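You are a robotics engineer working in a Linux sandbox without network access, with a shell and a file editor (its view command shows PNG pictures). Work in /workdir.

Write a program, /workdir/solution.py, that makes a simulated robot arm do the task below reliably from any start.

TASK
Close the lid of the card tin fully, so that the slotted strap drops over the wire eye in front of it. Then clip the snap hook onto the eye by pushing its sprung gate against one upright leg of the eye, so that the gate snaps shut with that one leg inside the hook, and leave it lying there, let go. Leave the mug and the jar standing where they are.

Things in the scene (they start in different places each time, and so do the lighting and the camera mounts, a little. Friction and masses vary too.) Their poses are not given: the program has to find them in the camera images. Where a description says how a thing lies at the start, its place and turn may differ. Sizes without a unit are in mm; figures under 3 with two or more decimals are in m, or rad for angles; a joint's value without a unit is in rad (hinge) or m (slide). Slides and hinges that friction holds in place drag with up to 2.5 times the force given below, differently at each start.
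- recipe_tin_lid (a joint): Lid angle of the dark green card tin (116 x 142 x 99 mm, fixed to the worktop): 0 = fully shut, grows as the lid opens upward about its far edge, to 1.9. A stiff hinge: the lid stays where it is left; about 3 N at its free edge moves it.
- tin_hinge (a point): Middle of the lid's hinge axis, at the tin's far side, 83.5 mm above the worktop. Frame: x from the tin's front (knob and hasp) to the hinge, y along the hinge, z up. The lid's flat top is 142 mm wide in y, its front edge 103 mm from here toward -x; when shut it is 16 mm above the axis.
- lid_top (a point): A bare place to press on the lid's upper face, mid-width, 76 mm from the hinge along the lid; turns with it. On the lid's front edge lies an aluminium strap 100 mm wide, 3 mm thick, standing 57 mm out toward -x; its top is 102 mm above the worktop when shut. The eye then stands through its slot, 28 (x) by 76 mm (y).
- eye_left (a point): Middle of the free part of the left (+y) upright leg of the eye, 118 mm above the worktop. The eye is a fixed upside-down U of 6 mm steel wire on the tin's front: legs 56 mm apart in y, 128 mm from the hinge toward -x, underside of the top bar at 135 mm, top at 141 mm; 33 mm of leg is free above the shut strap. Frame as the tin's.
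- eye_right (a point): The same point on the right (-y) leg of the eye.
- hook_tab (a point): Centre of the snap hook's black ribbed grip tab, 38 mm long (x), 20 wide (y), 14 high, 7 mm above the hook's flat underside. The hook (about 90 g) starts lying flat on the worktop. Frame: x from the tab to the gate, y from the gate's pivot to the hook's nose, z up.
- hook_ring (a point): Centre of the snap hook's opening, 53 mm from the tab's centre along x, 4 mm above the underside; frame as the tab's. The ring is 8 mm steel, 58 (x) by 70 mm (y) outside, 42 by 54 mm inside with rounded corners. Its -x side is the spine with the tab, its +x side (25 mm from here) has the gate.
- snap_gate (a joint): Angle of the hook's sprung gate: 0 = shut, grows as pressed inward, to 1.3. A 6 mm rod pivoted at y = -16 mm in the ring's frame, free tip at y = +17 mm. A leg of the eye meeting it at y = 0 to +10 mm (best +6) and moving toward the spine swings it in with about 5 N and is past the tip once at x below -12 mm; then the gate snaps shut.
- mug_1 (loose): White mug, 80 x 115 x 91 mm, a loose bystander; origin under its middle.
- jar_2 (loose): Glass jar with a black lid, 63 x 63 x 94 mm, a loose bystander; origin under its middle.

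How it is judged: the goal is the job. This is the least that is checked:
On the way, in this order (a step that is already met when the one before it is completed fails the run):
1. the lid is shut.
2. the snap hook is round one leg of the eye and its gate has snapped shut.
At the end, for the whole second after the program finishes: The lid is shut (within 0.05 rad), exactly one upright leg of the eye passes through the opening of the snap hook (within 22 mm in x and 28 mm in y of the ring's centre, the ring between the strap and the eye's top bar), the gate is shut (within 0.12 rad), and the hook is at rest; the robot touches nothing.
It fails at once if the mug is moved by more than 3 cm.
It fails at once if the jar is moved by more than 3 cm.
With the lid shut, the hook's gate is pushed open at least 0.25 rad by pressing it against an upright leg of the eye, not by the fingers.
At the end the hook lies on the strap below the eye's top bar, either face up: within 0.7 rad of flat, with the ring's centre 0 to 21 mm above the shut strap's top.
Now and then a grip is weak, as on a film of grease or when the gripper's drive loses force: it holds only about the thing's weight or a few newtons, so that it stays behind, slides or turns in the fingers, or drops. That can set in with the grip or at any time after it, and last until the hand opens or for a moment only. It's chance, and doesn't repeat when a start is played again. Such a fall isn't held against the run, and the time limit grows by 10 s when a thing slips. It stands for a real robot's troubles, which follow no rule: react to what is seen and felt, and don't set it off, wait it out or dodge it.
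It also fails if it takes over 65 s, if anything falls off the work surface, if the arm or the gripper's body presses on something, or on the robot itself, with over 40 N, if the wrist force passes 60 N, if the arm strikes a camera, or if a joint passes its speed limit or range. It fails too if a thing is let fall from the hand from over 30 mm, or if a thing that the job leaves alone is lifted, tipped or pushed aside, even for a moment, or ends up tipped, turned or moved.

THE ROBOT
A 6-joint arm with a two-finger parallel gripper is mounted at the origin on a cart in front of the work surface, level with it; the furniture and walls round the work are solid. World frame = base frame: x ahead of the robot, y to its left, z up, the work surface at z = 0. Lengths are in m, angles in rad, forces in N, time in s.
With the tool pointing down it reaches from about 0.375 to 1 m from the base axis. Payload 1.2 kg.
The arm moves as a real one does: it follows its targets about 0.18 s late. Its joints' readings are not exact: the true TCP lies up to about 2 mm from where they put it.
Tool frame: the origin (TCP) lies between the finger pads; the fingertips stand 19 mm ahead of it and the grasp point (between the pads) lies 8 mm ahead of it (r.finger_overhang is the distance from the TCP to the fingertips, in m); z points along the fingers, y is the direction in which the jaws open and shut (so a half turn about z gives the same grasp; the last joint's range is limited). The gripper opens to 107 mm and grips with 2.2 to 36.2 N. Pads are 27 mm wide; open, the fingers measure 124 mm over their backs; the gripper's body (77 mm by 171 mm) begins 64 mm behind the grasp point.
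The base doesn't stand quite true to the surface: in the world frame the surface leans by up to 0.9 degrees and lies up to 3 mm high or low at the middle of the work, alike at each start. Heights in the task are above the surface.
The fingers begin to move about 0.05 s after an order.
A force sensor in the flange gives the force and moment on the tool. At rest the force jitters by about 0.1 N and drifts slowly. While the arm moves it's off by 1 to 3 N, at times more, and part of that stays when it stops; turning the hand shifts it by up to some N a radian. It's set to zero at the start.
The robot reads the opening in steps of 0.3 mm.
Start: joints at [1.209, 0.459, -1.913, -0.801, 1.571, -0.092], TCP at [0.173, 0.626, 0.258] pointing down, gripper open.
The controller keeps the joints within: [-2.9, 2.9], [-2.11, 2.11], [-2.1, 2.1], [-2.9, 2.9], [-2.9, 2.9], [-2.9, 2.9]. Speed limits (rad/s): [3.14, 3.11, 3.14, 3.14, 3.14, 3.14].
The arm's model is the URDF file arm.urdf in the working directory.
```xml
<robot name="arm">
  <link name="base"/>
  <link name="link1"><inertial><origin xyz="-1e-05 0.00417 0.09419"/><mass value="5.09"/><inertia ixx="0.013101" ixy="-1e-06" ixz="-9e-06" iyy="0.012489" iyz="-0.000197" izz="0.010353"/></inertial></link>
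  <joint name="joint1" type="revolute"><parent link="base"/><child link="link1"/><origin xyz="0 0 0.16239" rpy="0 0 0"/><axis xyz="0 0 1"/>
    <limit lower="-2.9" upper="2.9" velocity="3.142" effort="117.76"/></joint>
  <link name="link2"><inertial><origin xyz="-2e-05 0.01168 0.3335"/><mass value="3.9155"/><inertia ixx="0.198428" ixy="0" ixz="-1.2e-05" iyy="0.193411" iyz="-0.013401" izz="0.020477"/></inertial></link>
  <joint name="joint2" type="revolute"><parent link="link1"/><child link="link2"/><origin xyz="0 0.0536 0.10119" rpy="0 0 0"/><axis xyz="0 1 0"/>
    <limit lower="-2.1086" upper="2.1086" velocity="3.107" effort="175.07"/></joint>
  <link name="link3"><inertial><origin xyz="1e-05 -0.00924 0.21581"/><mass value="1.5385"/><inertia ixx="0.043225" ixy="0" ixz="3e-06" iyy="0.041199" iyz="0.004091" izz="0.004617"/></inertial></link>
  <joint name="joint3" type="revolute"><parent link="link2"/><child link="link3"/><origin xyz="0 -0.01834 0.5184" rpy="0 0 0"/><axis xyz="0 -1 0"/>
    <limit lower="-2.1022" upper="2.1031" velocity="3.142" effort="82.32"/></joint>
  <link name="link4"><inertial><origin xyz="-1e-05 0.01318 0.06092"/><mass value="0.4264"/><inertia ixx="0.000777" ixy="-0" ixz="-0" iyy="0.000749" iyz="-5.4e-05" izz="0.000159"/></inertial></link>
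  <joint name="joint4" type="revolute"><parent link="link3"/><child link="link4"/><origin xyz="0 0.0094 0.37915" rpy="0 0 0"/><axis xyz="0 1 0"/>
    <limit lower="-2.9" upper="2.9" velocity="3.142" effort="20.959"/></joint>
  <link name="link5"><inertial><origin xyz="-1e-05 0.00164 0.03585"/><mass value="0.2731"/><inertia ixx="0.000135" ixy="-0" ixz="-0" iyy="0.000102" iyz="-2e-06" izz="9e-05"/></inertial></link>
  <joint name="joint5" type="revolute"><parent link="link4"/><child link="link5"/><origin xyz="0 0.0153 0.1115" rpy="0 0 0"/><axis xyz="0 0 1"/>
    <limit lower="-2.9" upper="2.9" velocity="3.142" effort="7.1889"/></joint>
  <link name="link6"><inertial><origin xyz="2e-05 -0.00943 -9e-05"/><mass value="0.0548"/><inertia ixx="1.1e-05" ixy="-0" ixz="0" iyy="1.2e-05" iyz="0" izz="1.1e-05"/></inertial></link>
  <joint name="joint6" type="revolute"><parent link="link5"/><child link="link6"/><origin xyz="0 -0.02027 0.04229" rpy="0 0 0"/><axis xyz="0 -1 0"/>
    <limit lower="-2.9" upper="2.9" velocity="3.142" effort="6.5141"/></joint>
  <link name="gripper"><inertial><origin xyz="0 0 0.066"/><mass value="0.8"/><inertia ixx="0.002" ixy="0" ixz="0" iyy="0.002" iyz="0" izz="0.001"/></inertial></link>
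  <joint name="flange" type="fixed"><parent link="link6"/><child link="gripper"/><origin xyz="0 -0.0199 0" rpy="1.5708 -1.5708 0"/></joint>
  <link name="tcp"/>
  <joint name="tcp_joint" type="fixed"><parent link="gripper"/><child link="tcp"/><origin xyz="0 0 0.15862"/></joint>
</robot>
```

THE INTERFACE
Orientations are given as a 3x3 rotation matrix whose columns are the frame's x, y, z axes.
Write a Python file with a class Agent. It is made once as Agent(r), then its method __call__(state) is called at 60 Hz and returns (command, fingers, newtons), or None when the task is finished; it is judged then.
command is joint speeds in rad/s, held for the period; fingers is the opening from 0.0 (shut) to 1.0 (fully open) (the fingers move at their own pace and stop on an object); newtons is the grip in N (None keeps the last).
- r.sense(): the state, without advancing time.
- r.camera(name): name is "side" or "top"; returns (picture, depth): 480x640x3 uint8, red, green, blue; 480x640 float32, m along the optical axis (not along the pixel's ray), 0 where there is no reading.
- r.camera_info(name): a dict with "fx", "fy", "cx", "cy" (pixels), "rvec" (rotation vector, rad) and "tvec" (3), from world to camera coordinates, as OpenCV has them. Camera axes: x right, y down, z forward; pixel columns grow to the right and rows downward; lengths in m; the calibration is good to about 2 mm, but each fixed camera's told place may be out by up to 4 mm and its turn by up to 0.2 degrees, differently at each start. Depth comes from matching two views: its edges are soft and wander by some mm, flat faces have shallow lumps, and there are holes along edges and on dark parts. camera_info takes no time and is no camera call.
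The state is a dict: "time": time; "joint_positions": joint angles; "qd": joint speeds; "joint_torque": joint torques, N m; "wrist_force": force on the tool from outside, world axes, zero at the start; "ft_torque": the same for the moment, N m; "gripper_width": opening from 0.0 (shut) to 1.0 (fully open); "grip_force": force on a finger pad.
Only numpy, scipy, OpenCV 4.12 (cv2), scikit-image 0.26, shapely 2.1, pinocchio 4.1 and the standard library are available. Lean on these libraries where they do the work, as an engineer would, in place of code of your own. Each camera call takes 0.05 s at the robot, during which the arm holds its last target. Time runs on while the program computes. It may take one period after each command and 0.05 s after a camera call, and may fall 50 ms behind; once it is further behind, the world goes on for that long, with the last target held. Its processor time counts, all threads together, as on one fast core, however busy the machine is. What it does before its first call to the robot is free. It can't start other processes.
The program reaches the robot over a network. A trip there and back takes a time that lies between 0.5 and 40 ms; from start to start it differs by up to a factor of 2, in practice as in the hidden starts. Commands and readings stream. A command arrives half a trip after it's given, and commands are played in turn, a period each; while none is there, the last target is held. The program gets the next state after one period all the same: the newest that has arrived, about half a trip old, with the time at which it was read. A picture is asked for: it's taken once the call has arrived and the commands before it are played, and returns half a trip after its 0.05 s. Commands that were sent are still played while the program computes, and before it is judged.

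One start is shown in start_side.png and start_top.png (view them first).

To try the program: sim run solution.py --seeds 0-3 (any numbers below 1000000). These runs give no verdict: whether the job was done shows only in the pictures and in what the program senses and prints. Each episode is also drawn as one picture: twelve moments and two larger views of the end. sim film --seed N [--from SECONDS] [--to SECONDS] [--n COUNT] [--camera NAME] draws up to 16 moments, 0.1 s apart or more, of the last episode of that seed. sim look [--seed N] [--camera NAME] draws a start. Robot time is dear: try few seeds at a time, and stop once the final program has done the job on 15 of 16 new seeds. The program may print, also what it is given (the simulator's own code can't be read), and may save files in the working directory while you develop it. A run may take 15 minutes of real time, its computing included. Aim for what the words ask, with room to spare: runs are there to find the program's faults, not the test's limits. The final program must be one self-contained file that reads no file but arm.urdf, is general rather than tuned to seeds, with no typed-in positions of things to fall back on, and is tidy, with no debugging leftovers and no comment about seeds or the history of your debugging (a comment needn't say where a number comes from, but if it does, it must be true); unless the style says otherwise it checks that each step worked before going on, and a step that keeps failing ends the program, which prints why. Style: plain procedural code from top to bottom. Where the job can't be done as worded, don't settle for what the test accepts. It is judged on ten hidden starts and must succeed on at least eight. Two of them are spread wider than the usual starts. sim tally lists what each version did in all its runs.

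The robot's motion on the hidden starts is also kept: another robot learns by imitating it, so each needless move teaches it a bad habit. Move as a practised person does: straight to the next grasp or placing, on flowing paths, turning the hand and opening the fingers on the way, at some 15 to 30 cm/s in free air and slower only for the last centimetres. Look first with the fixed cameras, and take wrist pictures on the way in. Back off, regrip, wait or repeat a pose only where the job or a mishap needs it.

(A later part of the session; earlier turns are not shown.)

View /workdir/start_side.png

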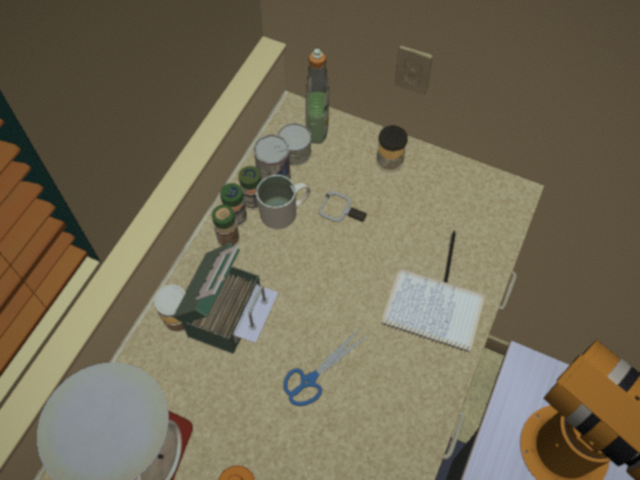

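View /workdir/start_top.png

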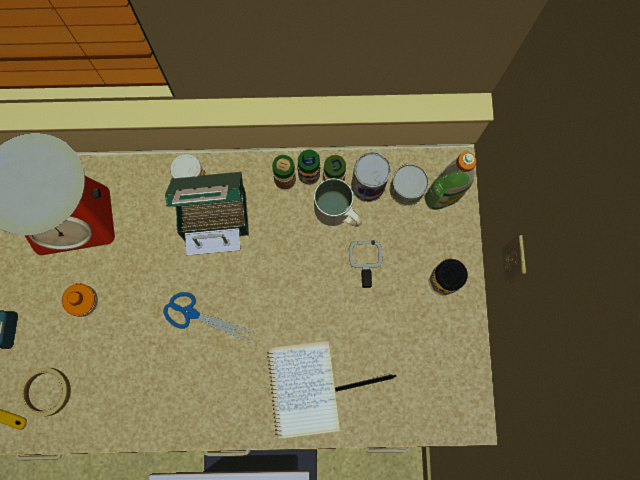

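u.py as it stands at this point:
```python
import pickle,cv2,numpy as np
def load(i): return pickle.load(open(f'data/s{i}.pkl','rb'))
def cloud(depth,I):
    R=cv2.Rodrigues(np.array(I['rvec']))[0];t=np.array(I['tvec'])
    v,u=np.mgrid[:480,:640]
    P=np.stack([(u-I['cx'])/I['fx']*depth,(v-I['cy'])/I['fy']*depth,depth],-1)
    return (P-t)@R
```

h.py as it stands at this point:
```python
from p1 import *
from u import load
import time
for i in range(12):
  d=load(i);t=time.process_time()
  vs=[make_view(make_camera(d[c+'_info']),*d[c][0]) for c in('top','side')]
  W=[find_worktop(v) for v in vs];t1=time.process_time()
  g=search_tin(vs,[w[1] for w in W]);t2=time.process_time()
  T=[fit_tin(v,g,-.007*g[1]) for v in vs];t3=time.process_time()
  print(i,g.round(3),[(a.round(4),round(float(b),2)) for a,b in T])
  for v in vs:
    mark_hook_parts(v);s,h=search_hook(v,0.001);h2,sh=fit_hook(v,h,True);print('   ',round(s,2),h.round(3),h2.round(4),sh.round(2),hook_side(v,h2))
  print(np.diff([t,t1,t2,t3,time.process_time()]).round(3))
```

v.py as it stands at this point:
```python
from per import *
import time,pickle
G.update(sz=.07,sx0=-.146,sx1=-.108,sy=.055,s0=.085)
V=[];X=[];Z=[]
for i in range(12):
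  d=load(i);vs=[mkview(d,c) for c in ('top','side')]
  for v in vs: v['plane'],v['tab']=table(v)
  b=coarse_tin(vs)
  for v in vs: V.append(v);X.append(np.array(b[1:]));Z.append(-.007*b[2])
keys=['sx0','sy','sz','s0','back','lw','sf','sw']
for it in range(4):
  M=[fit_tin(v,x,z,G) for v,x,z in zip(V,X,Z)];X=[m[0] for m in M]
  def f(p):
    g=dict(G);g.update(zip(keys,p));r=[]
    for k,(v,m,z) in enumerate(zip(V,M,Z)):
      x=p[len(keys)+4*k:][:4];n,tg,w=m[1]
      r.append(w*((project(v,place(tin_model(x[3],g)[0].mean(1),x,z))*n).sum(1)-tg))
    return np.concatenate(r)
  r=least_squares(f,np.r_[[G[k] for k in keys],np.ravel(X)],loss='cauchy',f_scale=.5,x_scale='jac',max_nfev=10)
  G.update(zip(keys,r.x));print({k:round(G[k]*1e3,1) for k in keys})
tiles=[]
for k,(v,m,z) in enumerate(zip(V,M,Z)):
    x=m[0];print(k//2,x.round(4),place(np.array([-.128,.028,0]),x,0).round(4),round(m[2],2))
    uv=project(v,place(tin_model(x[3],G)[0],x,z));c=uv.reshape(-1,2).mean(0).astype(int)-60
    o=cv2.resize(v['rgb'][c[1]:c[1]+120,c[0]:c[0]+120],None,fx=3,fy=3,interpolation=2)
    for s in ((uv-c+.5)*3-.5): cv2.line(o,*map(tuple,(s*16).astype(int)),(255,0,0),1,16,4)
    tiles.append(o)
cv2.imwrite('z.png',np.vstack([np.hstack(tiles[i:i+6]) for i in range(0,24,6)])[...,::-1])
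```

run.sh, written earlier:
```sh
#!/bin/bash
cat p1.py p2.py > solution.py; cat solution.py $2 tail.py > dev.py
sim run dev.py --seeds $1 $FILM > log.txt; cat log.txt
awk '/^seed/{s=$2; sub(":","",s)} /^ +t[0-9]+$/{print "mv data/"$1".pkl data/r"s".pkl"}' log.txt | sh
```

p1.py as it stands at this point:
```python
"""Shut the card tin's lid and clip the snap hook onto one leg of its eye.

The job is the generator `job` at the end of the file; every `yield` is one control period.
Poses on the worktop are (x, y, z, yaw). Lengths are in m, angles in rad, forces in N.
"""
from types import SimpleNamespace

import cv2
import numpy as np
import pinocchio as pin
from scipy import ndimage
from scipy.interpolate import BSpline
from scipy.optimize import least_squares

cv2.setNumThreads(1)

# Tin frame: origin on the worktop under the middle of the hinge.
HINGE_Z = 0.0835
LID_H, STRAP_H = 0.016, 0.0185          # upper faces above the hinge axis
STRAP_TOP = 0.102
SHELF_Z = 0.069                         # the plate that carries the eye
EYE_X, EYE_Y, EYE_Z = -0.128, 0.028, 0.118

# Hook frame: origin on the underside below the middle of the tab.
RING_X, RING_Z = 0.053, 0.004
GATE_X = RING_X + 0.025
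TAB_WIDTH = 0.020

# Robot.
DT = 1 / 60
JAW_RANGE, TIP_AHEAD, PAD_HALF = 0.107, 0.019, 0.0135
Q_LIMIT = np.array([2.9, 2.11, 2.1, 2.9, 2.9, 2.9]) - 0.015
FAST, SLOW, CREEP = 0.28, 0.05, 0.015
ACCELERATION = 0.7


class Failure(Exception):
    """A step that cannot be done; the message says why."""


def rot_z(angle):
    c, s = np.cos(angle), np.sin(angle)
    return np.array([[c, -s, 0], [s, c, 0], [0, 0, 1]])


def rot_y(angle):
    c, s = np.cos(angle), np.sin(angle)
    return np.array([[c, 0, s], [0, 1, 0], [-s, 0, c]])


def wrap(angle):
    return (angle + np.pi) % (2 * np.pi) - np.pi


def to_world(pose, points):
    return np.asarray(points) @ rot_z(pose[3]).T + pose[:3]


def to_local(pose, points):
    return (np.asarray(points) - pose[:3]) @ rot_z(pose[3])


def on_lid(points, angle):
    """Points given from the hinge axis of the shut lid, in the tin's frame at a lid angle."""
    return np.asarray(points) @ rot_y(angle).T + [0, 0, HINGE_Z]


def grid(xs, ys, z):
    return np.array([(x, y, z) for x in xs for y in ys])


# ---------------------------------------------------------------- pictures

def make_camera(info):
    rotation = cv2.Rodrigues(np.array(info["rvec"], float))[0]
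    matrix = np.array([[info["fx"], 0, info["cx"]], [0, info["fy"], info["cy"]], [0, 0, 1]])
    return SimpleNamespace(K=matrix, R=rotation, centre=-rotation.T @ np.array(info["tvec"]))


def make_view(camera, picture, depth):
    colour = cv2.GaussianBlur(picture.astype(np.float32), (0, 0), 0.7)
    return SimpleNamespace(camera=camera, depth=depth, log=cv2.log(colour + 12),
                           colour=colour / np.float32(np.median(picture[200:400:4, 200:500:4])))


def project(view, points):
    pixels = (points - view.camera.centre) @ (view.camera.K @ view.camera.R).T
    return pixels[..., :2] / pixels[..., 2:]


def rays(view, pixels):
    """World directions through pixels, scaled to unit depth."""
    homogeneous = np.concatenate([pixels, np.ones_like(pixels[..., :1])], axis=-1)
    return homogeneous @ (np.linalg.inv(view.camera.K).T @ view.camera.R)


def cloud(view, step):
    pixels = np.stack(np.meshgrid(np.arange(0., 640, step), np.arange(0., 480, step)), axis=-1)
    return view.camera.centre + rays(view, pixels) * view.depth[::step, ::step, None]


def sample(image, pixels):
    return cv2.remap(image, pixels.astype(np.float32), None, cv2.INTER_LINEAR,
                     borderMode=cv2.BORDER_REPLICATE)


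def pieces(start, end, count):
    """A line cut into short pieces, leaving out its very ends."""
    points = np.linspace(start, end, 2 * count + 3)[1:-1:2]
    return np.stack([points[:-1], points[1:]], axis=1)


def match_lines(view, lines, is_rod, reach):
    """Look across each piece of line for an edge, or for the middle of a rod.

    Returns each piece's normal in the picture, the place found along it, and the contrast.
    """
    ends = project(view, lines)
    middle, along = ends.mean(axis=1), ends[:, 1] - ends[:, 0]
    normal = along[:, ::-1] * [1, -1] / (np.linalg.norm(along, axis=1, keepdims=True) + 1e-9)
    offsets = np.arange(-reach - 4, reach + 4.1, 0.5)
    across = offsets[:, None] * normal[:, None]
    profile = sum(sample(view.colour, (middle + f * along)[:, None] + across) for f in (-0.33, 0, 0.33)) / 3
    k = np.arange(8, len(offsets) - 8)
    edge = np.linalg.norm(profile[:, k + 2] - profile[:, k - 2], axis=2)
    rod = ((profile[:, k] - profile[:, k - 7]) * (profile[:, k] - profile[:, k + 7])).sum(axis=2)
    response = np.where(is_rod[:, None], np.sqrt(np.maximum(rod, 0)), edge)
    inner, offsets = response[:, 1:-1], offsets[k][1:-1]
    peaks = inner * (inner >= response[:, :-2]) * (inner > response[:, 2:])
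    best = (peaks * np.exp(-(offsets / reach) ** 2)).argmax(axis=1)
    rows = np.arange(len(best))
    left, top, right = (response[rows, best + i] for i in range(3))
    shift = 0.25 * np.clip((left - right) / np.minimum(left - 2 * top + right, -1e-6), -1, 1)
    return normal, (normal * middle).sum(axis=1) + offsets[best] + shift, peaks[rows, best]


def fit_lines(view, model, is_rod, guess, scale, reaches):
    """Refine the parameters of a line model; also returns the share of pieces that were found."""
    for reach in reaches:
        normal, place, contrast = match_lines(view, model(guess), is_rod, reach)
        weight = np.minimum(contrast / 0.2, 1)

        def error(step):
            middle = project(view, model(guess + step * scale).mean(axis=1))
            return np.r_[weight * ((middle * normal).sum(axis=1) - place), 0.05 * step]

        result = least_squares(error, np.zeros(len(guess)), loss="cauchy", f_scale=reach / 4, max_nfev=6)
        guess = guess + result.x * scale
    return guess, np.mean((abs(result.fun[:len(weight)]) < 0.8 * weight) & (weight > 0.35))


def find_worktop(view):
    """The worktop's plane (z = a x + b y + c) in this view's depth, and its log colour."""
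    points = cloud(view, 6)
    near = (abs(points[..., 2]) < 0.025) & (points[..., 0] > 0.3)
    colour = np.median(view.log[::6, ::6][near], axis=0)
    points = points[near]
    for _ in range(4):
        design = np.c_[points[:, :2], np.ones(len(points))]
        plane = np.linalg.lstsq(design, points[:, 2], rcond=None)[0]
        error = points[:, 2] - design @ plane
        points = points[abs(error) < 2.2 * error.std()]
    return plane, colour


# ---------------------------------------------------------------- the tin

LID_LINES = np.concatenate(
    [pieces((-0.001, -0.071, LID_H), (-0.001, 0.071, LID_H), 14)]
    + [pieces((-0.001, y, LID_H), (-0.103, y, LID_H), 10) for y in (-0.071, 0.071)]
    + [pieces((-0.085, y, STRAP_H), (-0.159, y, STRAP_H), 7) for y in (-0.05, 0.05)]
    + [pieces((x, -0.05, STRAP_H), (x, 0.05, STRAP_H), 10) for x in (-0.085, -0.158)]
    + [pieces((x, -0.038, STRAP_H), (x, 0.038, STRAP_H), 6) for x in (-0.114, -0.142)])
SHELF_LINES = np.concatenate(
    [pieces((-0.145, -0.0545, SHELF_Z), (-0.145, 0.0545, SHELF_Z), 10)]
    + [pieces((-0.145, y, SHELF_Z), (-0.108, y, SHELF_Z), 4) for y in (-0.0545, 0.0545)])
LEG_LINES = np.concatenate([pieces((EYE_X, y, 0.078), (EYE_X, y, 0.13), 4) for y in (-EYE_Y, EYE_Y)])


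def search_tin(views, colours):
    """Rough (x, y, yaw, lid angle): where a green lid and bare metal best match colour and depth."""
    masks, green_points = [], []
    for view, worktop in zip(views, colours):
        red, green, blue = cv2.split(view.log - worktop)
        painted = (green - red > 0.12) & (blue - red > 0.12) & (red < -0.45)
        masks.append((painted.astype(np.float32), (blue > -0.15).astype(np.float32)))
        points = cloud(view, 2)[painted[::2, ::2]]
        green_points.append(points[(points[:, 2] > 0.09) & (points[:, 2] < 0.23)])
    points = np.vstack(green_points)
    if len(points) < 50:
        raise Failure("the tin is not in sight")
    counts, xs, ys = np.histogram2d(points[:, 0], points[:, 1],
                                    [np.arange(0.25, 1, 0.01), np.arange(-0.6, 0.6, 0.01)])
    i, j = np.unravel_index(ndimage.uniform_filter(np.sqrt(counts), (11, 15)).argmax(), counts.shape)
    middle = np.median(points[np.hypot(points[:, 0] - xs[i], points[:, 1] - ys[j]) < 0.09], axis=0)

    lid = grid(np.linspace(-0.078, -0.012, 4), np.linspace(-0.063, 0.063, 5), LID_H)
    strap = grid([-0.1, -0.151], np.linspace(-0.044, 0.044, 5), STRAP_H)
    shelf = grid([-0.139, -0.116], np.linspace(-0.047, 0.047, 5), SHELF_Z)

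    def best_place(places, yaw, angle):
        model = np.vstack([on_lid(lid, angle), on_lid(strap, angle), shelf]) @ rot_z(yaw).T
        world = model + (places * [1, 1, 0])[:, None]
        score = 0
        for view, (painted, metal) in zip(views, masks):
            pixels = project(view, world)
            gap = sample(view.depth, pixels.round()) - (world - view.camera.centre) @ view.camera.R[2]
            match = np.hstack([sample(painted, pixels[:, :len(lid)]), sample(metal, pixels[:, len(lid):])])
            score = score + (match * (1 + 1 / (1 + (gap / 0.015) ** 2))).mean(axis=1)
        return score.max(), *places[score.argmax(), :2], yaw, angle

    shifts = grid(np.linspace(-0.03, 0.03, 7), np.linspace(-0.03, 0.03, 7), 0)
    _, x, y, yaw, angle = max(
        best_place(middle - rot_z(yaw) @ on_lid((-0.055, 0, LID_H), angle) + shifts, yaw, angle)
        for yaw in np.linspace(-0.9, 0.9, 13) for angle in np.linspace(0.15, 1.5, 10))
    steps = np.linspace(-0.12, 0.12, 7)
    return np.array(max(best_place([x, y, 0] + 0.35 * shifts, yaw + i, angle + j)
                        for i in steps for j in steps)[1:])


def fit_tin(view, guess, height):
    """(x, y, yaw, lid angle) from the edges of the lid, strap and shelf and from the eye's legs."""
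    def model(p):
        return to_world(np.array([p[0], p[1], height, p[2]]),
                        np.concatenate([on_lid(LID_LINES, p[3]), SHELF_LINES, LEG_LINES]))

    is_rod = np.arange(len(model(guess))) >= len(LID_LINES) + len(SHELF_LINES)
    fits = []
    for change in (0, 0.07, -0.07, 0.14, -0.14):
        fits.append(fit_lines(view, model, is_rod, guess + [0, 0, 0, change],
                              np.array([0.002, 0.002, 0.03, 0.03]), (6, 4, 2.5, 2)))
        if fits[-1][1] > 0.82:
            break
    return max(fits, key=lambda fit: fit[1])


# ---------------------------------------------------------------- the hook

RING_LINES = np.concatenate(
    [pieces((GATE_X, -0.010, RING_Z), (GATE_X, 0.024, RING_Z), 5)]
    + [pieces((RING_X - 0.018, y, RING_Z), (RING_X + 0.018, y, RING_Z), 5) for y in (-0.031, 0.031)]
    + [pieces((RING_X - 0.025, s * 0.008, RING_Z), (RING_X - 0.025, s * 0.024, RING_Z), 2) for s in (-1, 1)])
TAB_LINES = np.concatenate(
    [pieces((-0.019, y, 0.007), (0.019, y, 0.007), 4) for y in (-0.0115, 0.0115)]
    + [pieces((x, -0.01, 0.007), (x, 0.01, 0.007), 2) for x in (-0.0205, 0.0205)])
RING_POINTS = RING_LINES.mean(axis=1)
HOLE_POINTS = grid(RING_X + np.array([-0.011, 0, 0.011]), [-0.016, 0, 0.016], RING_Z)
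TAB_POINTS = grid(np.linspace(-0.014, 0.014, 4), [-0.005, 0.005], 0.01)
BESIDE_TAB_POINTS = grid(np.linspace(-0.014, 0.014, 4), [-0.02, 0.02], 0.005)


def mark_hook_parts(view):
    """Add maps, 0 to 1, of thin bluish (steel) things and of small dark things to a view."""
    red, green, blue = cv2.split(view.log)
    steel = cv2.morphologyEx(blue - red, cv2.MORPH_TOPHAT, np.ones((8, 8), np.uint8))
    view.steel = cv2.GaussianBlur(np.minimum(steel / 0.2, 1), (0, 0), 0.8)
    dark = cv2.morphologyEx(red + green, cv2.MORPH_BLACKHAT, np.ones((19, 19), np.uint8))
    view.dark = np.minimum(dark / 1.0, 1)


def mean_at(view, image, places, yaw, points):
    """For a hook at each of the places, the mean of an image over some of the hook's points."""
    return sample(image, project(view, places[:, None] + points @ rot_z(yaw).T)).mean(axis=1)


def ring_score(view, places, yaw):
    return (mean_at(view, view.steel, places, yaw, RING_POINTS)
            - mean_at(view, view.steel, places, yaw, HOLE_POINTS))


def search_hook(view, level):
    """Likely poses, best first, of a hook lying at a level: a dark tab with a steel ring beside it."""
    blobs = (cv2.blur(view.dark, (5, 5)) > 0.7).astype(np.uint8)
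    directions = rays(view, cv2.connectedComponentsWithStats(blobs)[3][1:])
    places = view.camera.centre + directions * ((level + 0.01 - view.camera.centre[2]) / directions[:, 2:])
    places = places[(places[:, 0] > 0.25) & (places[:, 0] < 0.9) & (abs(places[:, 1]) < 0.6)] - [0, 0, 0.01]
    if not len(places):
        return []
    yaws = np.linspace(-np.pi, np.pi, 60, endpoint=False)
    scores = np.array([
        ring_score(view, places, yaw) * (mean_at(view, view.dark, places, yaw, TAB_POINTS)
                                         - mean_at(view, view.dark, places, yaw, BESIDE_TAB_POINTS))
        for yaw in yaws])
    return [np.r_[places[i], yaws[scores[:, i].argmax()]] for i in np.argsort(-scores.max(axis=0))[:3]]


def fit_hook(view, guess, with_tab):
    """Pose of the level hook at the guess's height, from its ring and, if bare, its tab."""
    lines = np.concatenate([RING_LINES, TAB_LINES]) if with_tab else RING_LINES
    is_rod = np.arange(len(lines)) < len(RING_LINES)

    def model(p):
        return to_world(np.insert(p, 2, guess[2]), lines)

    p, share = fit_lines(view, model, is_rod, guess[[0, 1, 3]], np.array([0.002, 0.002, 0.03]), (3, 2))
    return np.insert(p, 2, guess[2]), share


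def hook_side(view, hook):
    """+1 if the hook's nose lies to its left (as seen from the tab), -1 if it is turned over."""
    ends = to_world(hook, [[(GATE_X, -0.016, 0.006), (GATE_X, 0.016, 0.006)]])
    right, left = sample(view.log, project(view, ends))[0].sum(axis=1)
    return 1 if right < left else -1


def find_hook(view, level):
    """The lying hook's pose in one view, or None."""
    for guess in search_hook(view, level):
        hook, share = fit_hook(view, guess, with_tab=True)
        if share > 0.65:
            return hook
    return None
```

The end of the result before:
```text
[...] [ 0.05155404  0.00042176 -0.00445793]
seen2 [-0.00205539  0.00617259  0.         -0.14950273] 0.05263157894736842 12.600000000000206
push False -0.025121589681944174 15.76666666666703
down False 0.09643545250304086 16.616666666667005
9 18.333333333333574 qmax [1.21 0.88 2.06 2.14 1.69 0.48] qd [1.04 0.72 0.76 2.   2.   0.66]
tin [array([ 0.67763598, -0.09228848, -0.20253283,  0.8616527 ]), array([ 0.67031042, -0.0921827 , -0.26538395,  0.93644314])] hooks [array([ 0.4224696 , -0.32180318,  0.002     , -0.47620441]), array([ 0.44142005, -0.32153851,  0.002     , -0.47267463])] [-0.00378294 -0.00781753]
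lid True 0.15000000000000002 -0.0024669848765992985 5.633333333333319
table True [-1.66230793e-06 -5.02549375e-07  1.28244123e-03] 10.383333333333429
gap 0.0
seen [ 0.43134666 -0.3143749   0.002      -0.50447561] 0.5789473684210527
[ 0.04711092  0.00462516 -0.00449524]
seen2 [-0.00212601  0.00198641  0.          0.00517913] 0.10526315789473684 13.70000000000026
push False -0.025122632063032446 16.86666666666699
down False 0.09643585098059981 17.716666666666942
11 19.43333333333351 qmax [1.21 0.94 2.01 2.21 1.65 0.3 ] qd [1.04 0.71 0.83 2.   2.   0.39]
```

```bash
cd /workdir; python3 - <<'E'
s=open('p1.py').read()
a=s.index('    fits = []\n'); b=s.index('# ---------------------------------------------------------------- the hook')
s=s[:a]+'''    gradients = np.dstack([cv2.Sobel(view.colour.sum(axis=2), -1, *order) for order in ((1, 0), (0, 1))])
    shifts = grid(np.linspace(-0.014, 0.014, 15), np.linspace(-0.014, 0.014, 15), 0)

    def best_shift(p):
        lines = model(p)[~is_rod]
        along = np.diff(project(view, lines), axis=1)[:, 0]
        normal = along[:, ::-1] * [1, -1] / np.linalg.norm(along, axis=1, keepdims=True)
        across = (sample(gradients, project(view, lines.mean(axis=1) + shifts[:, None])) * normal).sum(axis=2)
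        score = np.sqrt(abs(across)).mean(axis=1)
        return score.max(), *(p[:2] + shifts[score.argmax(), :2]), *p[2:]

    start = max(best_shift(guess + [0, 0, i, j]) for i in (-0.05, 0, 0.05) for j in (-0.1, -0.05, 0, 0.05, 0.1))
    return fit_lines(view, model, is_rod, np.array(start[1:]), np.array([0.002, 0.002, 0.03, 0.03]), (4, 2.5, 2))


'''+s[b:]
open('p1.py','w').write(s)
E
cat > h.py <<'E'
from p1 import *
from u import load
import time
np.set_printoptions(suppress=True,precision=4,linewidth=200)
for i in range(12):
  d=load(i);t=time.process_time()
  vs=[make_view(make_camera(d[c+'_info']),*d[c][0]) for c in('top','side')]
  W=[find_worktop(v) for v in vs];t1=time.process_time()
  g=search_tin(vs,[w[1] for w in W]);t2=time.process_time()
  T=[fit_tin(v,g,0) for v in vs];t3=time.process_time()
  print(i,[(a.round(4),round(float(b),2)) for a,b in T])
  for v in vs: mark_hook_parts(v)
  print('   ',[find_hook(v,.002) for v in vs],np.diff([t,t1,t2,t3,time.process_time()]).round(3))
E
OMP_NUM_THREADS=1 python3 h.py; ./run.sh 0
```

```text
0 [(array([ 0.7451, -0.0031, -0.0788,  0.5292]), 0.89), (array([ 0.7371,  0.0038, -0.0686,  0.5363]), 0.92)]
    [array([ 0.5491, -0.1702,  0.002 ,  0.2818]), array([ 0.542 , -0.1629,  0.002 ,  0.2807])] [0.288 0.518 0.119 0.072]
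1 [(array([0.7154, 0.1365, 0.3573, 0.5901]), 0.96), (array([0.7179, 0.1314, 0.3693, 0.5856]), 0.92)]
    [array([ 0.5158, -0.2773,  0.002 ,  0.0873]), array([ 0.5183, -0.2845,  0.002 ,  0.1122])] [0.348 0.184 0.112 0.067]
2 [(array([ 0.7419,  0.0157, -0.2655,  0.513 ]), 0.92), (array([ 0.7419,  0.0224, -0.2568,  0.5223]), 0.92)]
    [array([ 0.4218, -0.3138,  0.002 ,  0.5303]), array([ 0.4254, -0.3061,  0.002 ,  0.5382])] [0.122 0.09  0.106 0.055]
3 [(array([ 0.6517, -0.0346, -0.2188,  0.5788]), 0.93), (array([ 0.6524, -0.0339, -0.2145,  0.5883]), 0.92)]
    [array([ 0.4859, -0.2933,  0.002 ,  0.4481]), array([ 0.487 , -0.2921,  0.002 ,  0.4769])] [0.014 0.112 0.138 0.074]
4 [(array([0.7069, 0.1186, 0.0012, 0.9191]), 0.89), (array([0.7098, 0.1158, 0.008 , 0.9163]), 0.86)]
    [array([ 0.4112, -0.2772,  0.002 ,  0.4919]), array([ 0.4163, -0.2823,  0.002 ,  0.5301])] [0.05  0.127 0.143 0.079]
5 [(array([ 0.7071,  0.125 , -0.1756,  0.6617]), 0.92), (array([ 0.7062,  0.128 , -0.167 ,  0.6641]), 0.91)]
    [array([ 0.4693, -0.2015,  0.002 ,  0.4678]), array([ 0.4697, -0.1993,  0.002 ,  0.5104])] [0.016 0.131 0.146 0.078]
6 [(array([0.7451, 0.0391, 0.3082, 0.456 ]), 0.93), (array([0.7482, 0.0412, 0.3108, 0.4719]), 0.9)]
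    [array([ 0.4622, -0.2034,  0.002 , -0.6984]), array([ 0.4628, -0.2   ,  0.002 , -0.7003])] [0.016 0.131 0.151 0.077]
7 [(array([0.6981, 0.1337, 0.3867, 0.6963]), 0.9), (array([0.6985, 0.1385, 0.3934, 0.6982]), 0.92)]
    [array([ 0.5204, -0.1917,  0.002 ,  0.1369]), array([ 0.5199, -0.1869,  0.002 ,  0.1579])] [0.015 0.127 0.141 0.075]
8 [(array([ 0.7286,  0.0231, -0.1656,  0.4853]), 0.91), (array([ 0.729 ,  0.0235, -0.1583,  0.486 ]), 0.92)]
    [array([ 0.5326, -0.21  ,  0.002 , -0.4927]), array([ 0.5329, -0.2096,  0.002 , -0.5173])] [0.074 0.128 0.143 0.08 ]
9 [(array([ 0.6267, -0.0641,  0.044 ,  0.8286]), 0.93), (array([ 0.6212, -0.0598,  0.0543,  0.8309]), 0.91)]
    [array([ 0.4313, -0.1948,  0.002 , -0.2823]), array([ 0.4268, -0.19  ,  0.002 , -0.2799])] [0.015 0.126 0.137 0.076]
10 [(array([ 0.7123,  0.0683, -0.3951,  0.433 ]), 0.93), (array([ 0.7104,  0.0738, -0.3871,  0.4448]), 0.89)]
    [array([ 0.5701, -0.1005,  0.002 , -0.0851]), array([ 0.5687, -0.0947,  0.002 , -0.057 ])] [0.014 0.123 0.104 0.054]
11 [(array([ 0.6776, -0.0923, -0.2026,  0.8616]), 0.85), (array([ 0.6898, -0.089 , -0.1853,  0.8586]), 0.91)]
    [array([ 0.4261, -0.3219,  0.002 , -0.4762]), array([ 0.4378, -0.3215,  0.002 , -0.4727])] [0.03  0.079 0.095 0.047]
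seed 0: ran (18.7 s, 0.41 s of it while the program computed)
  peaks (forces smoothed over 0.04 s; joint_speed as a share of its limit): {'wrist_N': 54.82, 'joint_speed': 0.62}
  printed:
    tin [array([ 0.74506718, -0.00307809, -0.07878615,  0.5291976 ]), array([ 0.7371184 ,  0.0037003 , -0.06948245,  0.53619987])] hooks [array([ 0.54515759, -0.16677544,  0.002     ,  0.2818348 ]), array([ 0.546019  , -0.16628311,  0.002     ,  0.28006388])] [-0.0042352  -0.00646971]
    lid True 0.05 0.14639168906842684 2.125
    table False [ 0.00025478 -0.00016145 -0.00715649] 8.1917
    gap 0.0005171599850131135
    seen [ 0.54646713 -0.16728448  0.002       0.29903527] 1.0
    [ 5.16263163e-02 -1.07616691e-05 -1.44113192e-01]
    seen2 [-0.00218468  0.00043486  0.         -0.04360415] 0.10526315789473684 11.3417
    push False -0.025538126929165177 14.625
    down False 0.09614834902470173 15.5917
    t1370015
seed 0 drawn, picture: /workdir/pics/film_13_0.png
1 run
```

View /workdir/pics/film_13_0.png

```bash
cd /workdir; cat > pl.py <<'E'
import sys,pickle,numpy as np,solution as S,cv2
np.set_printoptions(suppress=True,precision=4,linewidth=200)
bot=S.Agent(None).bot
def get(i):
    d=pickle.load(open(f'data/r{i}.pkl','rb'));L=d['log']
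    g=lambda k:np.array([l[0][k] for l in L])
    d.update(t=g('time'),F=g('wrist_force'),M=g('ft_torque'),w=g('gripper_width')*107,gf=g('grip_force'),q=g('joint_positions'),tg=np.array([l[1] for l in L]))
    d['p']=np.array([S.fingertips(bot,q) for q in d['q']]);d['pt']=np.array([S.fingertips(bot,q) for q in d['tg']])
    return d
if __name__=='__main__':
    d=get(sys.argv[1]);a,b,n=float(sys.argv[2]),float(sys.argv[3]),int(sys.argv[4])
    for k in np.where((d['t']>=a)&(d['t']<=b))[0][::n]:
        print('%.2f'%d['t'][k],(d['p'][k]*1e3).round(1),((d['pt'][k]-d['p'][k])*1e3).round(1),d['F'][k].round(1),d['M'][k].round(3),d['w'][k].round(1),round(d['gf'][k],1))
E
python3 pl.py 0 0 3.2 4; python3 -c "import matplotlib"
```

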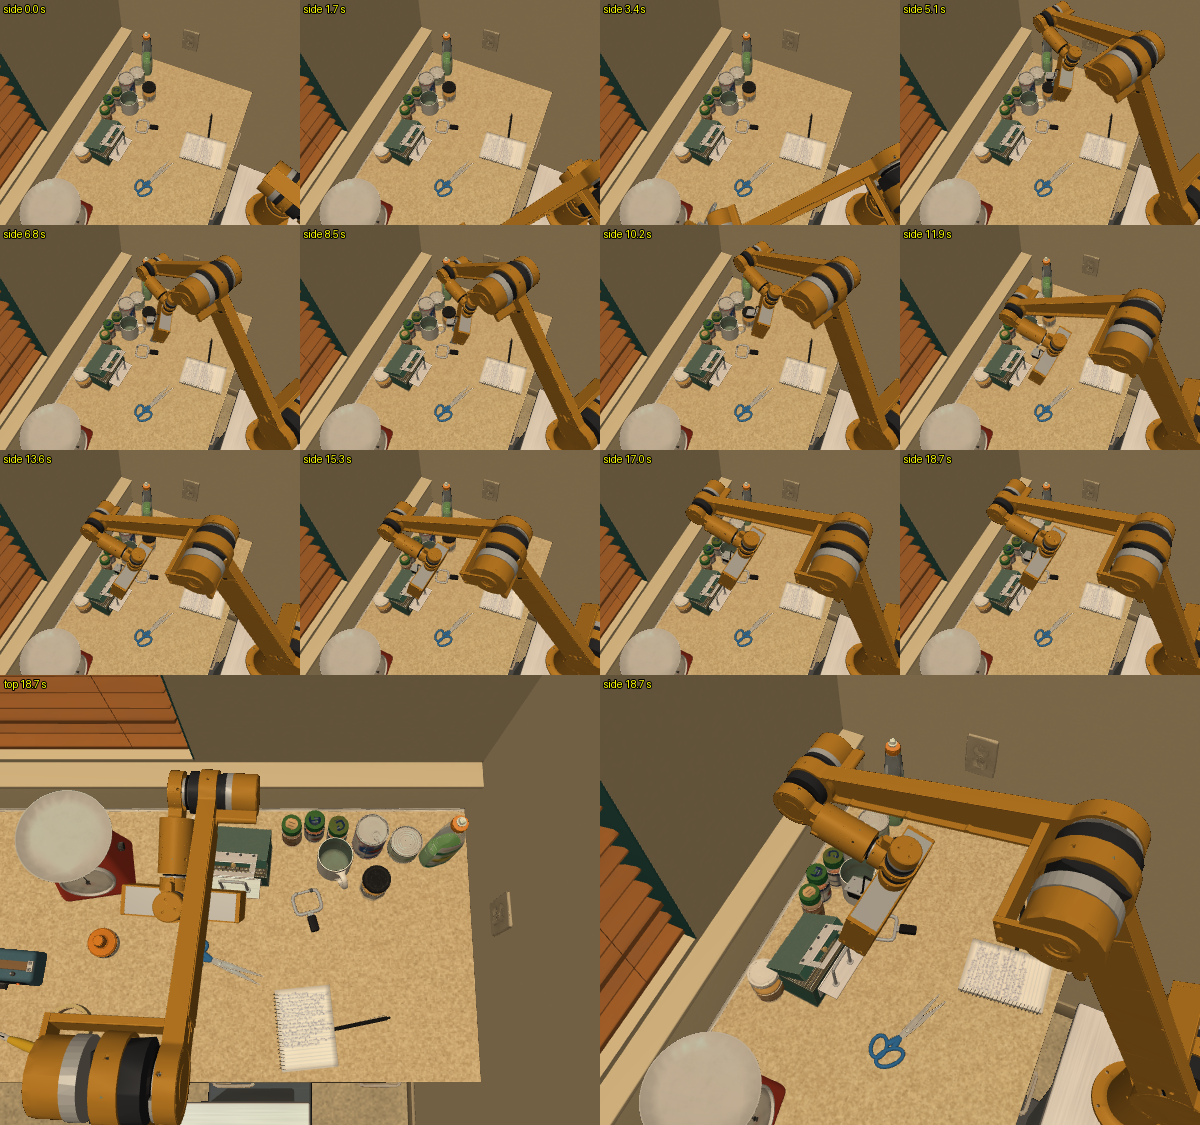

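```text
0.00 [173.2 626.2 238.3] [ 0. -0. -0.] [0. 0. 0.] [-0.    -0.001  0.001] 107.1 0.0
0.53 [173.1 626.2 238.2] [ 2.5 -1.4  0.1] [-0.  -0.  -0.2] [-0.     0.009 -0.01 ] 106.8 0.0
0.59 [173.2 626.2 238.3] [ 8.5 -4.9  0.2] [-0.5  0.4 -0.3] [0.005 0.019 0.   ] 98.5 0.0
0.66 [174.2 625.7 238.4] [14.2 -8.5  0.2] [-0.7  0.5  0.1] [0.024 0.046 0.015] 85.8 0.0
0.72 [177.5 623.8 238.4] [ 17.5 -10.7   0.4] [-0.8  0.  -0.3] [0.032 0.033 0.004] 72.1 0.0
0.79 [182.8 620.7 238.6] [ 18.8 -11.8   0.4] [-0.4  0.7 -0.4] [ 0.028  0.022 -0.011] 58.2 0.0
0.86 [189.1 616.9 238.8] [ 21.8 -13.9   0.4] [ 0.4 -0.8 -0. ] [ 0.015  0.002 -0.006] 44.2 0.0
0.93 [195.9 612.8 239.1] [ 28.7 -18.3   0.5] [ 0.1  0.  -0.7] [ 0.024 -0.016 -0.013] 30.3 0.0
0.99 [203.8 607.9 239.3] [ 35.4 -22.8   0.6] [ 0.2  0.7 -0.3] [ 0.035  0.006 -0.008] 16.3 0.0
1.06 [214.3 601.4 239.5] [ 40.3 -26.3   0.8] [ 0.2  0.7 -0.3] [ 0.038  0.003 -0.01 ] 4.7 0.0
1.12 [227.  593.4 239.8] [ 43.1 -28.6   0.9] [ 0.8  0.4 -0.2] [ 0.027 -0.025 -0.007] 1.0 0.0
1.19 [241.2 584.4 240.3] [ 44.4 -30.    0.8] [ 1.5 -0.3 -0.2] [ 0.008 -0.048  0.005] 0.5 0.0
1.26 [256.3 574.8 240.8] [ 44.7 -30.9   0.6] [ 1.6 -0.3 -0.1] [-0.009 -0.076 -0.011] 0.5 0.0
1.32 [271.7 564.8 241.3] [ 44.6 -31.6   0.4] [ 1.7 -0.6 -0.4] [-0.017 -0.084  0.001] 0.5 0.0
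1.39 [287.2 554.5 241.7] [ 44.4 -32.1   0.3] [ 2.5 -0.2 -0.6] [-0.014 -0.122 -0.022] 0.5 0.0
1.46 [302.5 543.9 242.1] [ 44.1 -32.5   0.3] [ 3.2 -1.3 -1. ] [-0.027 -0.136 -0.006] 0.5 0.0
1.52 [317.8 533.2 242.4] [ 43.8 -32.9   0.2] [ 2.9 -0.9  0.1] [-0.045 -0.135 -0.019] 0.5 0.0
1.59 [333.  522.4 242.8] [ 43.5 -33.3   0.2] [ 3.6 -0.9  0.2] [-0.047 -0.155 -0.025] 0.5 0.0
1.66 [348.1 511.4 243.1] [ 43.2 -33.8   0.1] [ 4.6 -1.7  0.1] [-0.061 -0.17  -0.027] 0.5 0.0
1.73 [363.  500.1 243.3] [ 42.9 -34.2   0.2] [ 4.9 -1.3 -0.6] [-0.056 -0.174 -0.02 ] 0.5 0.0
1.79 [377.6 488.5 243.2] [ 42.8 -34.3   0.5] [ 4.2 -1.9 -0.8] [-0.076 -0.196 -0.03 ] 0.5 0.0
1.86 [392.2 477.  243.4] [ 42.5 -34.8   0.5] [ 5.7 -3.5 -0.7] [-0.087 -0.213 -0.025] 0.5 0.0
1.93 [406.8 465.4 244.1] [ 42.  -35.3   0.1] [ 6.6 -2.5 -0.6] [-0.093 -0.22  -0.042] 0.5 0.0
1.99 [415.7 458.7 244.6] [ 47.  -41.1  -0.3] [-28.5  16.9   9.1] [3.419 5.815 0.161] 0.5 18.4
2.06 [415.  460.5 245.3] [ 61.4 -55.5  -0.8] [-40.2   6.6  17.6] [1.716 7.862 0.394] 0.5 24.4
2.12 [414.  462.5 246.6] [ 0.8 -1.5 -1. ] [-47.3   2.4  12.8] [1.02  8.985 0.929] 0.5 27.3
2.19 [413.2 464.  247.6] [ 1.6 -3.  -0.7] [-43.5   0.9  14.8] [1.158 8.619 1.188] 0.5 26.9
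2.26 [411.4 466.5 248. ] [ 3.4 -5.6  2. ] [-26.6  17.3   6.5] [3.471 5.474 0.362] 8.5 18.5
2.33 [408.1 470.3 248.8] [ 6.8 -9.8  5.6] [-16.6  27.1  -2. ] [5.001 3.619 0.042] 21.2 13.2
2.39 [404.1 474.1 250.4] [ 11.1 -14.5  12. ] [-17.5  27.5  -3.6] [5.182 3.768 0.04 ] 34.6 13.6
2.46 [400.6 475.4 252.4] [ 15.2 -18.5  21.2] [-17.9  24.9  -6.9] [ 4.684  3.891 -0.029] 45.5 13.5
2.52 [399.3 471.9 254.5] [ 17.7 -20.6  32.4] [-21.4  22.6 -13.1] [ 4.363  4.336 -0.106] 48.6 14.1
2.59 [399.1 466.2 258.6] [ 20.1 -24.9  42. ] [-24.3  19.5 -18.9] [ 3.932  4.878 -0.26 ] 49.4 14.7
2.66 [399.4 459.1 265.8] [ 22.7 -31.9  46.2] [-26.   15.6 -22.4] [ 3.522  5.348 -0.513] 49.6 15.1
2.73 [407.2 446.2 277.6] [ 18.3 -35.4  42.5] [ -4.1  -6.3 -10.9] [-0.56   1.548 -0.231] 49.9 4.2
2.79 [418.5 437.5 296.6] [ 10.6 -44.3  28.7] [ 6.9 -2.3 -0.5] [-0.008 -0.346 -0.001] 49.9 0.0
2.86 [424.1 424.  310.1] [  8.7 -48.9  18.3] [ 5.7 -3.5 -0.7] [-0.009 -0.297  0.002] 49.9 0.0
2.92 [427.3 407.7 318.3] [  9.3 -50.9  11.4] [ 6.4 -3.5 -2.4] [ 0.064 -0.265  0.016] 49.9 0.0
2.99 [430.5 390.3 323.7] [ 10.  -51.8   6.2] [ 4.6 -4.3 -2.9] [ 0.169 -0.247  0.051] 49.9 0.0
3.06 [433.7 372.2 326.6] [ 10.6 -52.    2.3] [ 4.7 -3.3 -3.2] [ 0.256 -0.246  0.073] 49.9 0.0
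3.12 [437.1 353.8 327.8] [ 11.1 -51.8  -0.4] [ 4.  -3.3 -5.4] [ 0.35  -0.185  0.076] 49.9 0.0
3.19 [440.6 335.2 327.9] [ 11.5 -51.4  -2.3] [ 3.  -4.9 -5.9] [ 0.458 -0.131  0.094] 49.9 0.0
Traceback (most recent call last):
  File "<string>", line 1, in <module>
    import matplotlib
ModuleNotFoundError: No module named 'matplotlib'
```

```bash
cd /workdir; sim film --seed 0 --from 1.5 --to 2.9 --n 6 --camera top; sim look --seed 0 --camera x; cat > v.py <<'E'
from p1 import *
from u import load
H=np.full((130,160),-1.)
for i in range(12):
  d=load(i)
  for c in('top','side'):
    v=make_view(make_camera(d[c+'_info']),*d[c][0]);P=cloud(v,1)[v.depth>0]
    ix=((1.0-P[:,0])/.0075).astype(int);iy=((.6-P[:,1])/.0075).astype(int);m=(ix>=0)&(ix<130)&(iy>=0)&(iy<160)
    np.maximum.at(H,(ix[m],iy[m]),P[m,2])
o=cv2.applyColorMap(np.clip(H/.4*255,0,255).astype(np.uint8),cv2.COLORMAP_TURBO);o[H<-.9]=255
o=cv2.resize(o,None,fx=6,fy=6,interpolation=0)
for x in np.arange(.1,1,.1): cv2.putText(o,'%.1f'%x,(0,int((1-x)*800)),0,.5,(0,0,0))
for y in np.arange(-.5,.6,.1): cv2.putText(o,'|%.1f'%y,(int((.6-y)*800),770),0,.5,(0,0,0))
cv2.imwrite('z.png',o)
E
python3 v.py; ls pics
```

View /workdir/z.png

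```text
picture: /workdir/pics/part_0_0.png
film_13_0.png
look_1.png
part_0_0.png
refused: cameras: side, top
```

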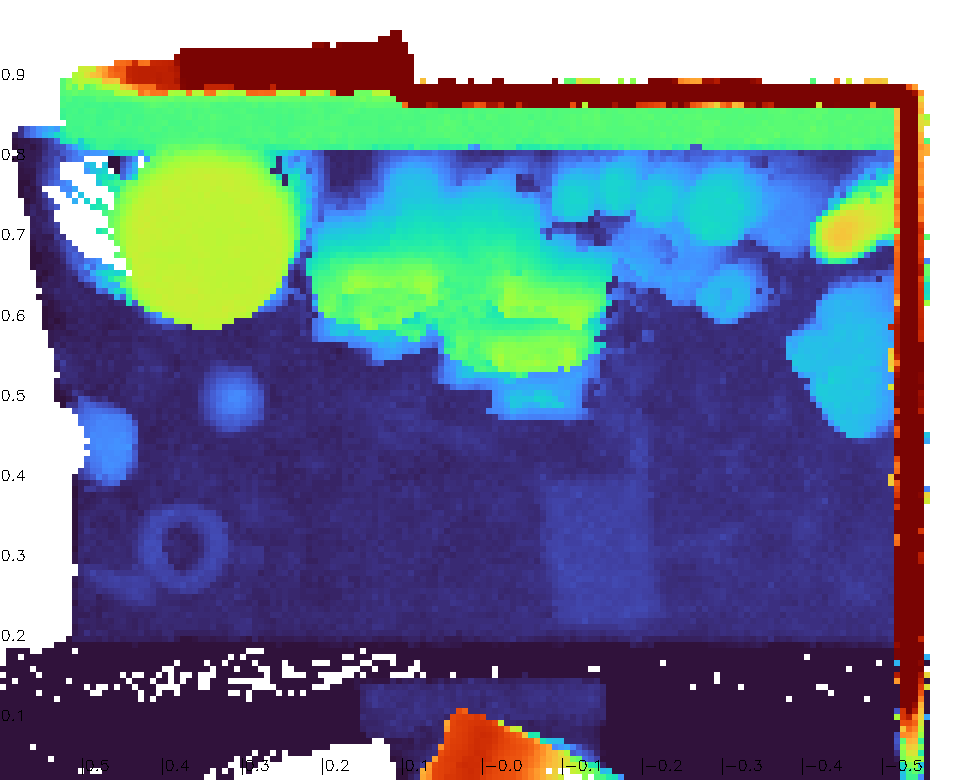

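View /workdir/pics/part_0_0.png

```bash
cd /workdir; sim tally; python3 pl.py 0 3.2 18 20
```

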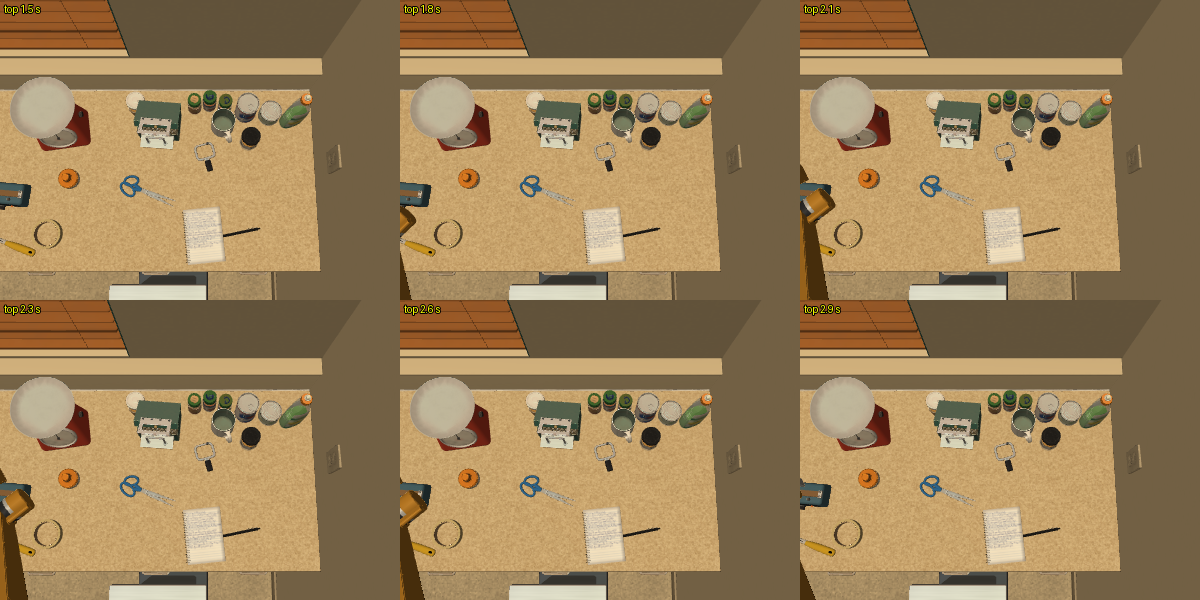

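```text
version 1, cap.py: 2 runs, on seeds 0-1; peak wrist force 0 N, highest fall 0 mm, largest shift of a thing to be left alone 0 mm
version 2, cap.py: 10 runs, on seeds 2-11; peak wrist force 0 N, highest fall 0 mm, largest shift of a thing to be left alone 0 mm
version 3, dev.py: 1 runs, on seeds 0; peak wrist force 55 N, highest fall 0 mm, largest shift of a thing to be left alone 0 mm
The program as it stands hasn't run.
3.21 [441.6 330.7 327.9] [ 11.5 -51.4  -2.6] [ 2.7 -4.6 -6.4] [ 0.483 -0.143  0.094] 49.9 0.0
3.54 [461.1 239.8 323.3] [ 11.6 -51.5  -3. ] [  0.1  -7.9 -10.8] [ 0.821  0.198 -0.026] 49.9 0.0
3.88 [482.2 149.5 322.1] [ 10.1 -52.3  -0.5] [ -3.3 -12.   -9.2] [ 0.843  0.498 -0.297] 49.9 0.0
4.21 [502.9  59.3 325.7] [  8.8 -53.    3.1] [ -6.5 -15.9  -6.4] [ 0.594  0.664 -0.539] 49.9 0.0
4.54 [522.6 -31.  334.1] [  7.9 -53.   -0.3] [ -9.  -14.9  -3.9] [ 0.183  0.629 -0.565] 49.9 0.0
4.88 [ 539.3 -118.8  325.8] [  6.4 -38.4 -25.9] [-10.3 -15.7  -1.7] [-0.288  0.566 -0.363] 49.9 0.0
5.21 [ 546.9 -166.4  270.6] [  0.6   0.5 -35.4] [-10.9 -15.1  -2.9] [-0.545  0.577 -0.233] 49.9 0.0
5.54 [ 548.  -165.9  216.2] [ -0.5  -0.1 -27.1] [-11.1 -13.8  -2.4] [-0.497  0.576 -0.201] 49.9 0.0
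5.88 [ 547.9 -166.   176.8] [ -0.4   0.  -13.7] [-10.9 -14.1  -2.2] [-0.504  0.574 -0.2  ] 49.9 0.0
6.21 [ 547.8 -166.1  162.5] [-0.3  0.1 -0.7] [-11.2 -13.7  -2.7] [-0.498  0.585 -0.215] 49.9 0.0
6.54 [ 547.9 -166.1  161.1] [-0.3  0.2 -2.1] [-11.3 -13.7  -2.4] [-0.505  0.565 -0.185] 49.9 0.0
6.88 [ 547.8 -166.1  157.7] [-0.3  0.1 -2. ] [-11.3 -13.7  -2.4] [-0.495  0.577 -0.18 ] 49.9 0.0
7.21 [ 547.8 -166.1  154.4] [-0.3  0.1 -2. ] [-11.4 -13.6  -2.3] [-0.497  0.576 -0.189] 49.9 0.0
7.54 [ 547.8 -166.1  151. ] [-0.3  0.1 -2. ] [-10.8 -13.1  -2.4] [-0.508  0.574 -0.184] 49.9 0.0
7.88 [ 547.8 -166.1  147.7] [-0.3  0.1 -2. ] [-10.9 -13.3  -2.6] [-0.499  0.561 -0.191] 49.9 0.0
8.21 [ 547.8 -166.1  144.5] [-0.1  0.  -0.2] [-11.2 -13.5  -2.1] [-0.507  0.57  -0.203] 49.9 0.0
8.54 [ 547.5 -166.   144.4] [0.  0.  1.7] [-11.  -13.6  -2.3] [-0.511  0.573 -0.187] 48.4 0.0
8.88 [ 547.7 -166.1  145.9] [-0.2  0.1  0.2] [-11.2 -13.9  -2.9] [-0.503  0.583 -0.2  ] 0.8 0.0
9.21 [ 547.8 -166.1  146.1] [-0.3  0.2  0. ] [-11.4 -13.9  -2.6] [-0.514  0.562 -0.197] 0.5 0.0
9.66 [ 547.6 -166.1  149. ] [-0.4  0.7 16.7] [-11.  -14.4  -2.9] [-0.513  0.584 -0.2  ] 0.5 0.0
9.99 [ 544.8 -161.4  195.6] [-10.6  19.1  47.2] [-11.8 -12.9  -3.7] [-0.527  0.559 -0.203] 0.5 0.0
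10.32 [ 519.6 -115.2  263. ] [-26.   47.3   9.3] [-11.1 -12.9  -1.9] [-0.453  0.562 -0.192] 0.5 0.0
10.66 [485.  -33.8 274.9] [-3.1 46.4 -5. ] [-11.3 -12.   -2. ] [-0.361  0.612 -0.178] 0.5 0.0
10.99 [489.   30.1 269.8] [ 4.7 10.6 -4.4] [-11.9 -10.   -3. ] [-0.287  0.577 -0.155] 0.5 0.0
11.32 [493.9  39.9 265.9] [-0.2  0.8 -0.5] [-12.4 -10.5  -2.8] [-0.335  0.605 -0.184] 0.5 0.0
11.78 [497.8  40.4 265.9] [12.5 -0.9 -0.5] [-12.2 -10.5  -2.4] [-0.315  0.624 -0.176] 0.5 0.0
12.11 [520.8  39.  265.1] [12.5 -1.2  0.3] [-11.8 -10.4  -2.5] [-0.326  0.602 -0.164] 0.5 0.0
12.44 [539.8  37.2 265.3] [ 7.2 -0.9  0.1] [-12.4  -9.8  -2.5] [-0.315  0.609 -0.182] 0.5 0.0
12.78 [551.5  35.7 265.5] [ 5.6 -1.  -0.1] [-12.1 -10.   -2.8] [-0.311  0.597 -0.171] 0.5 0.0
13.11 [561.3  33.9 265.5] [ 5.  -1.1 -0.1] [-11.9 -10.   -2.7] [-0.32   0.599 -0.162] 0.5 0.0
13.44 [569.7  32.1 265.4] [ 3.7 -0.8 -0. ] [-12.6  -9.9  -2.6] [-0.305  0.619 -0.159] 0.5 0.0
13.78 [576.1  31.  265.4] [ 3.1 -0.4 -0. ] [-12.1 -10.3  -2.5] [-0.313  0.59  -0.173] 0.5 0.0
14.11 [581.6  30.3 265.4] [ 2.8 -0.3 -0.1] [-12.2 -10.   -2.4] [-0.315  0.606 -0.171] 0.5 0.0
14.44 [586.7  29.9 265.4] [ 2.  -0.2 -0. ] [-12.  -10.3  -2.8] [-0.321  0.619 -0.169] 0.5 0.0
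14.89 [588.8  29.7 264.9] [-1.5  0.1 -2.5] [-12.1 -10.4  -2.3] [-0.336  0.593 -0.168] 0.5 0.0
15.22 [586.7  29.8 257.6] [-0.8  0.1 -7.1] [-11.9 -10.2  -2. ] [-0.335  0.593 -0.195] 0.5 0.0
15.56 [586.1  29.8 248. ] [-0.1  0.  -0.4] [-12.  -10.9  -2.4] [-0.338  0.622 -0.184] 0.5 0.0
15.89 [586.2  29.8 247.4] [-0.1 -0.   0.8] [-11.6 -10.4  -2.5] [-0.324  0.581 -0.179] 40.1 0.0
16.23 [586.2  29.8 248.9] [-2.3  0.2 11.3] [-11.6 -10.3  -3. ] [-0.325  0.597 -0.173] 45.0 0.0
16.56 [576.1  30.3 285.1] [-20.8   1.8  45.1] [-11.9 -10.7  -3.5] [-0.33   0.579 -0.164] 45.0 0.0
16.89 [542.1  33.  355. ] [-12.2   1.1  15.1] [-11.2 -10.7  -2.2] [-0.325  0.599 -0.174] 45.0 0.0
17.23 [529.9  34.  370.4] [-0.9  0.1  1. ] [-11.7 -10.5  -2.7] [-0.342  0.587 -0.17 ] 45.0 0.0
```

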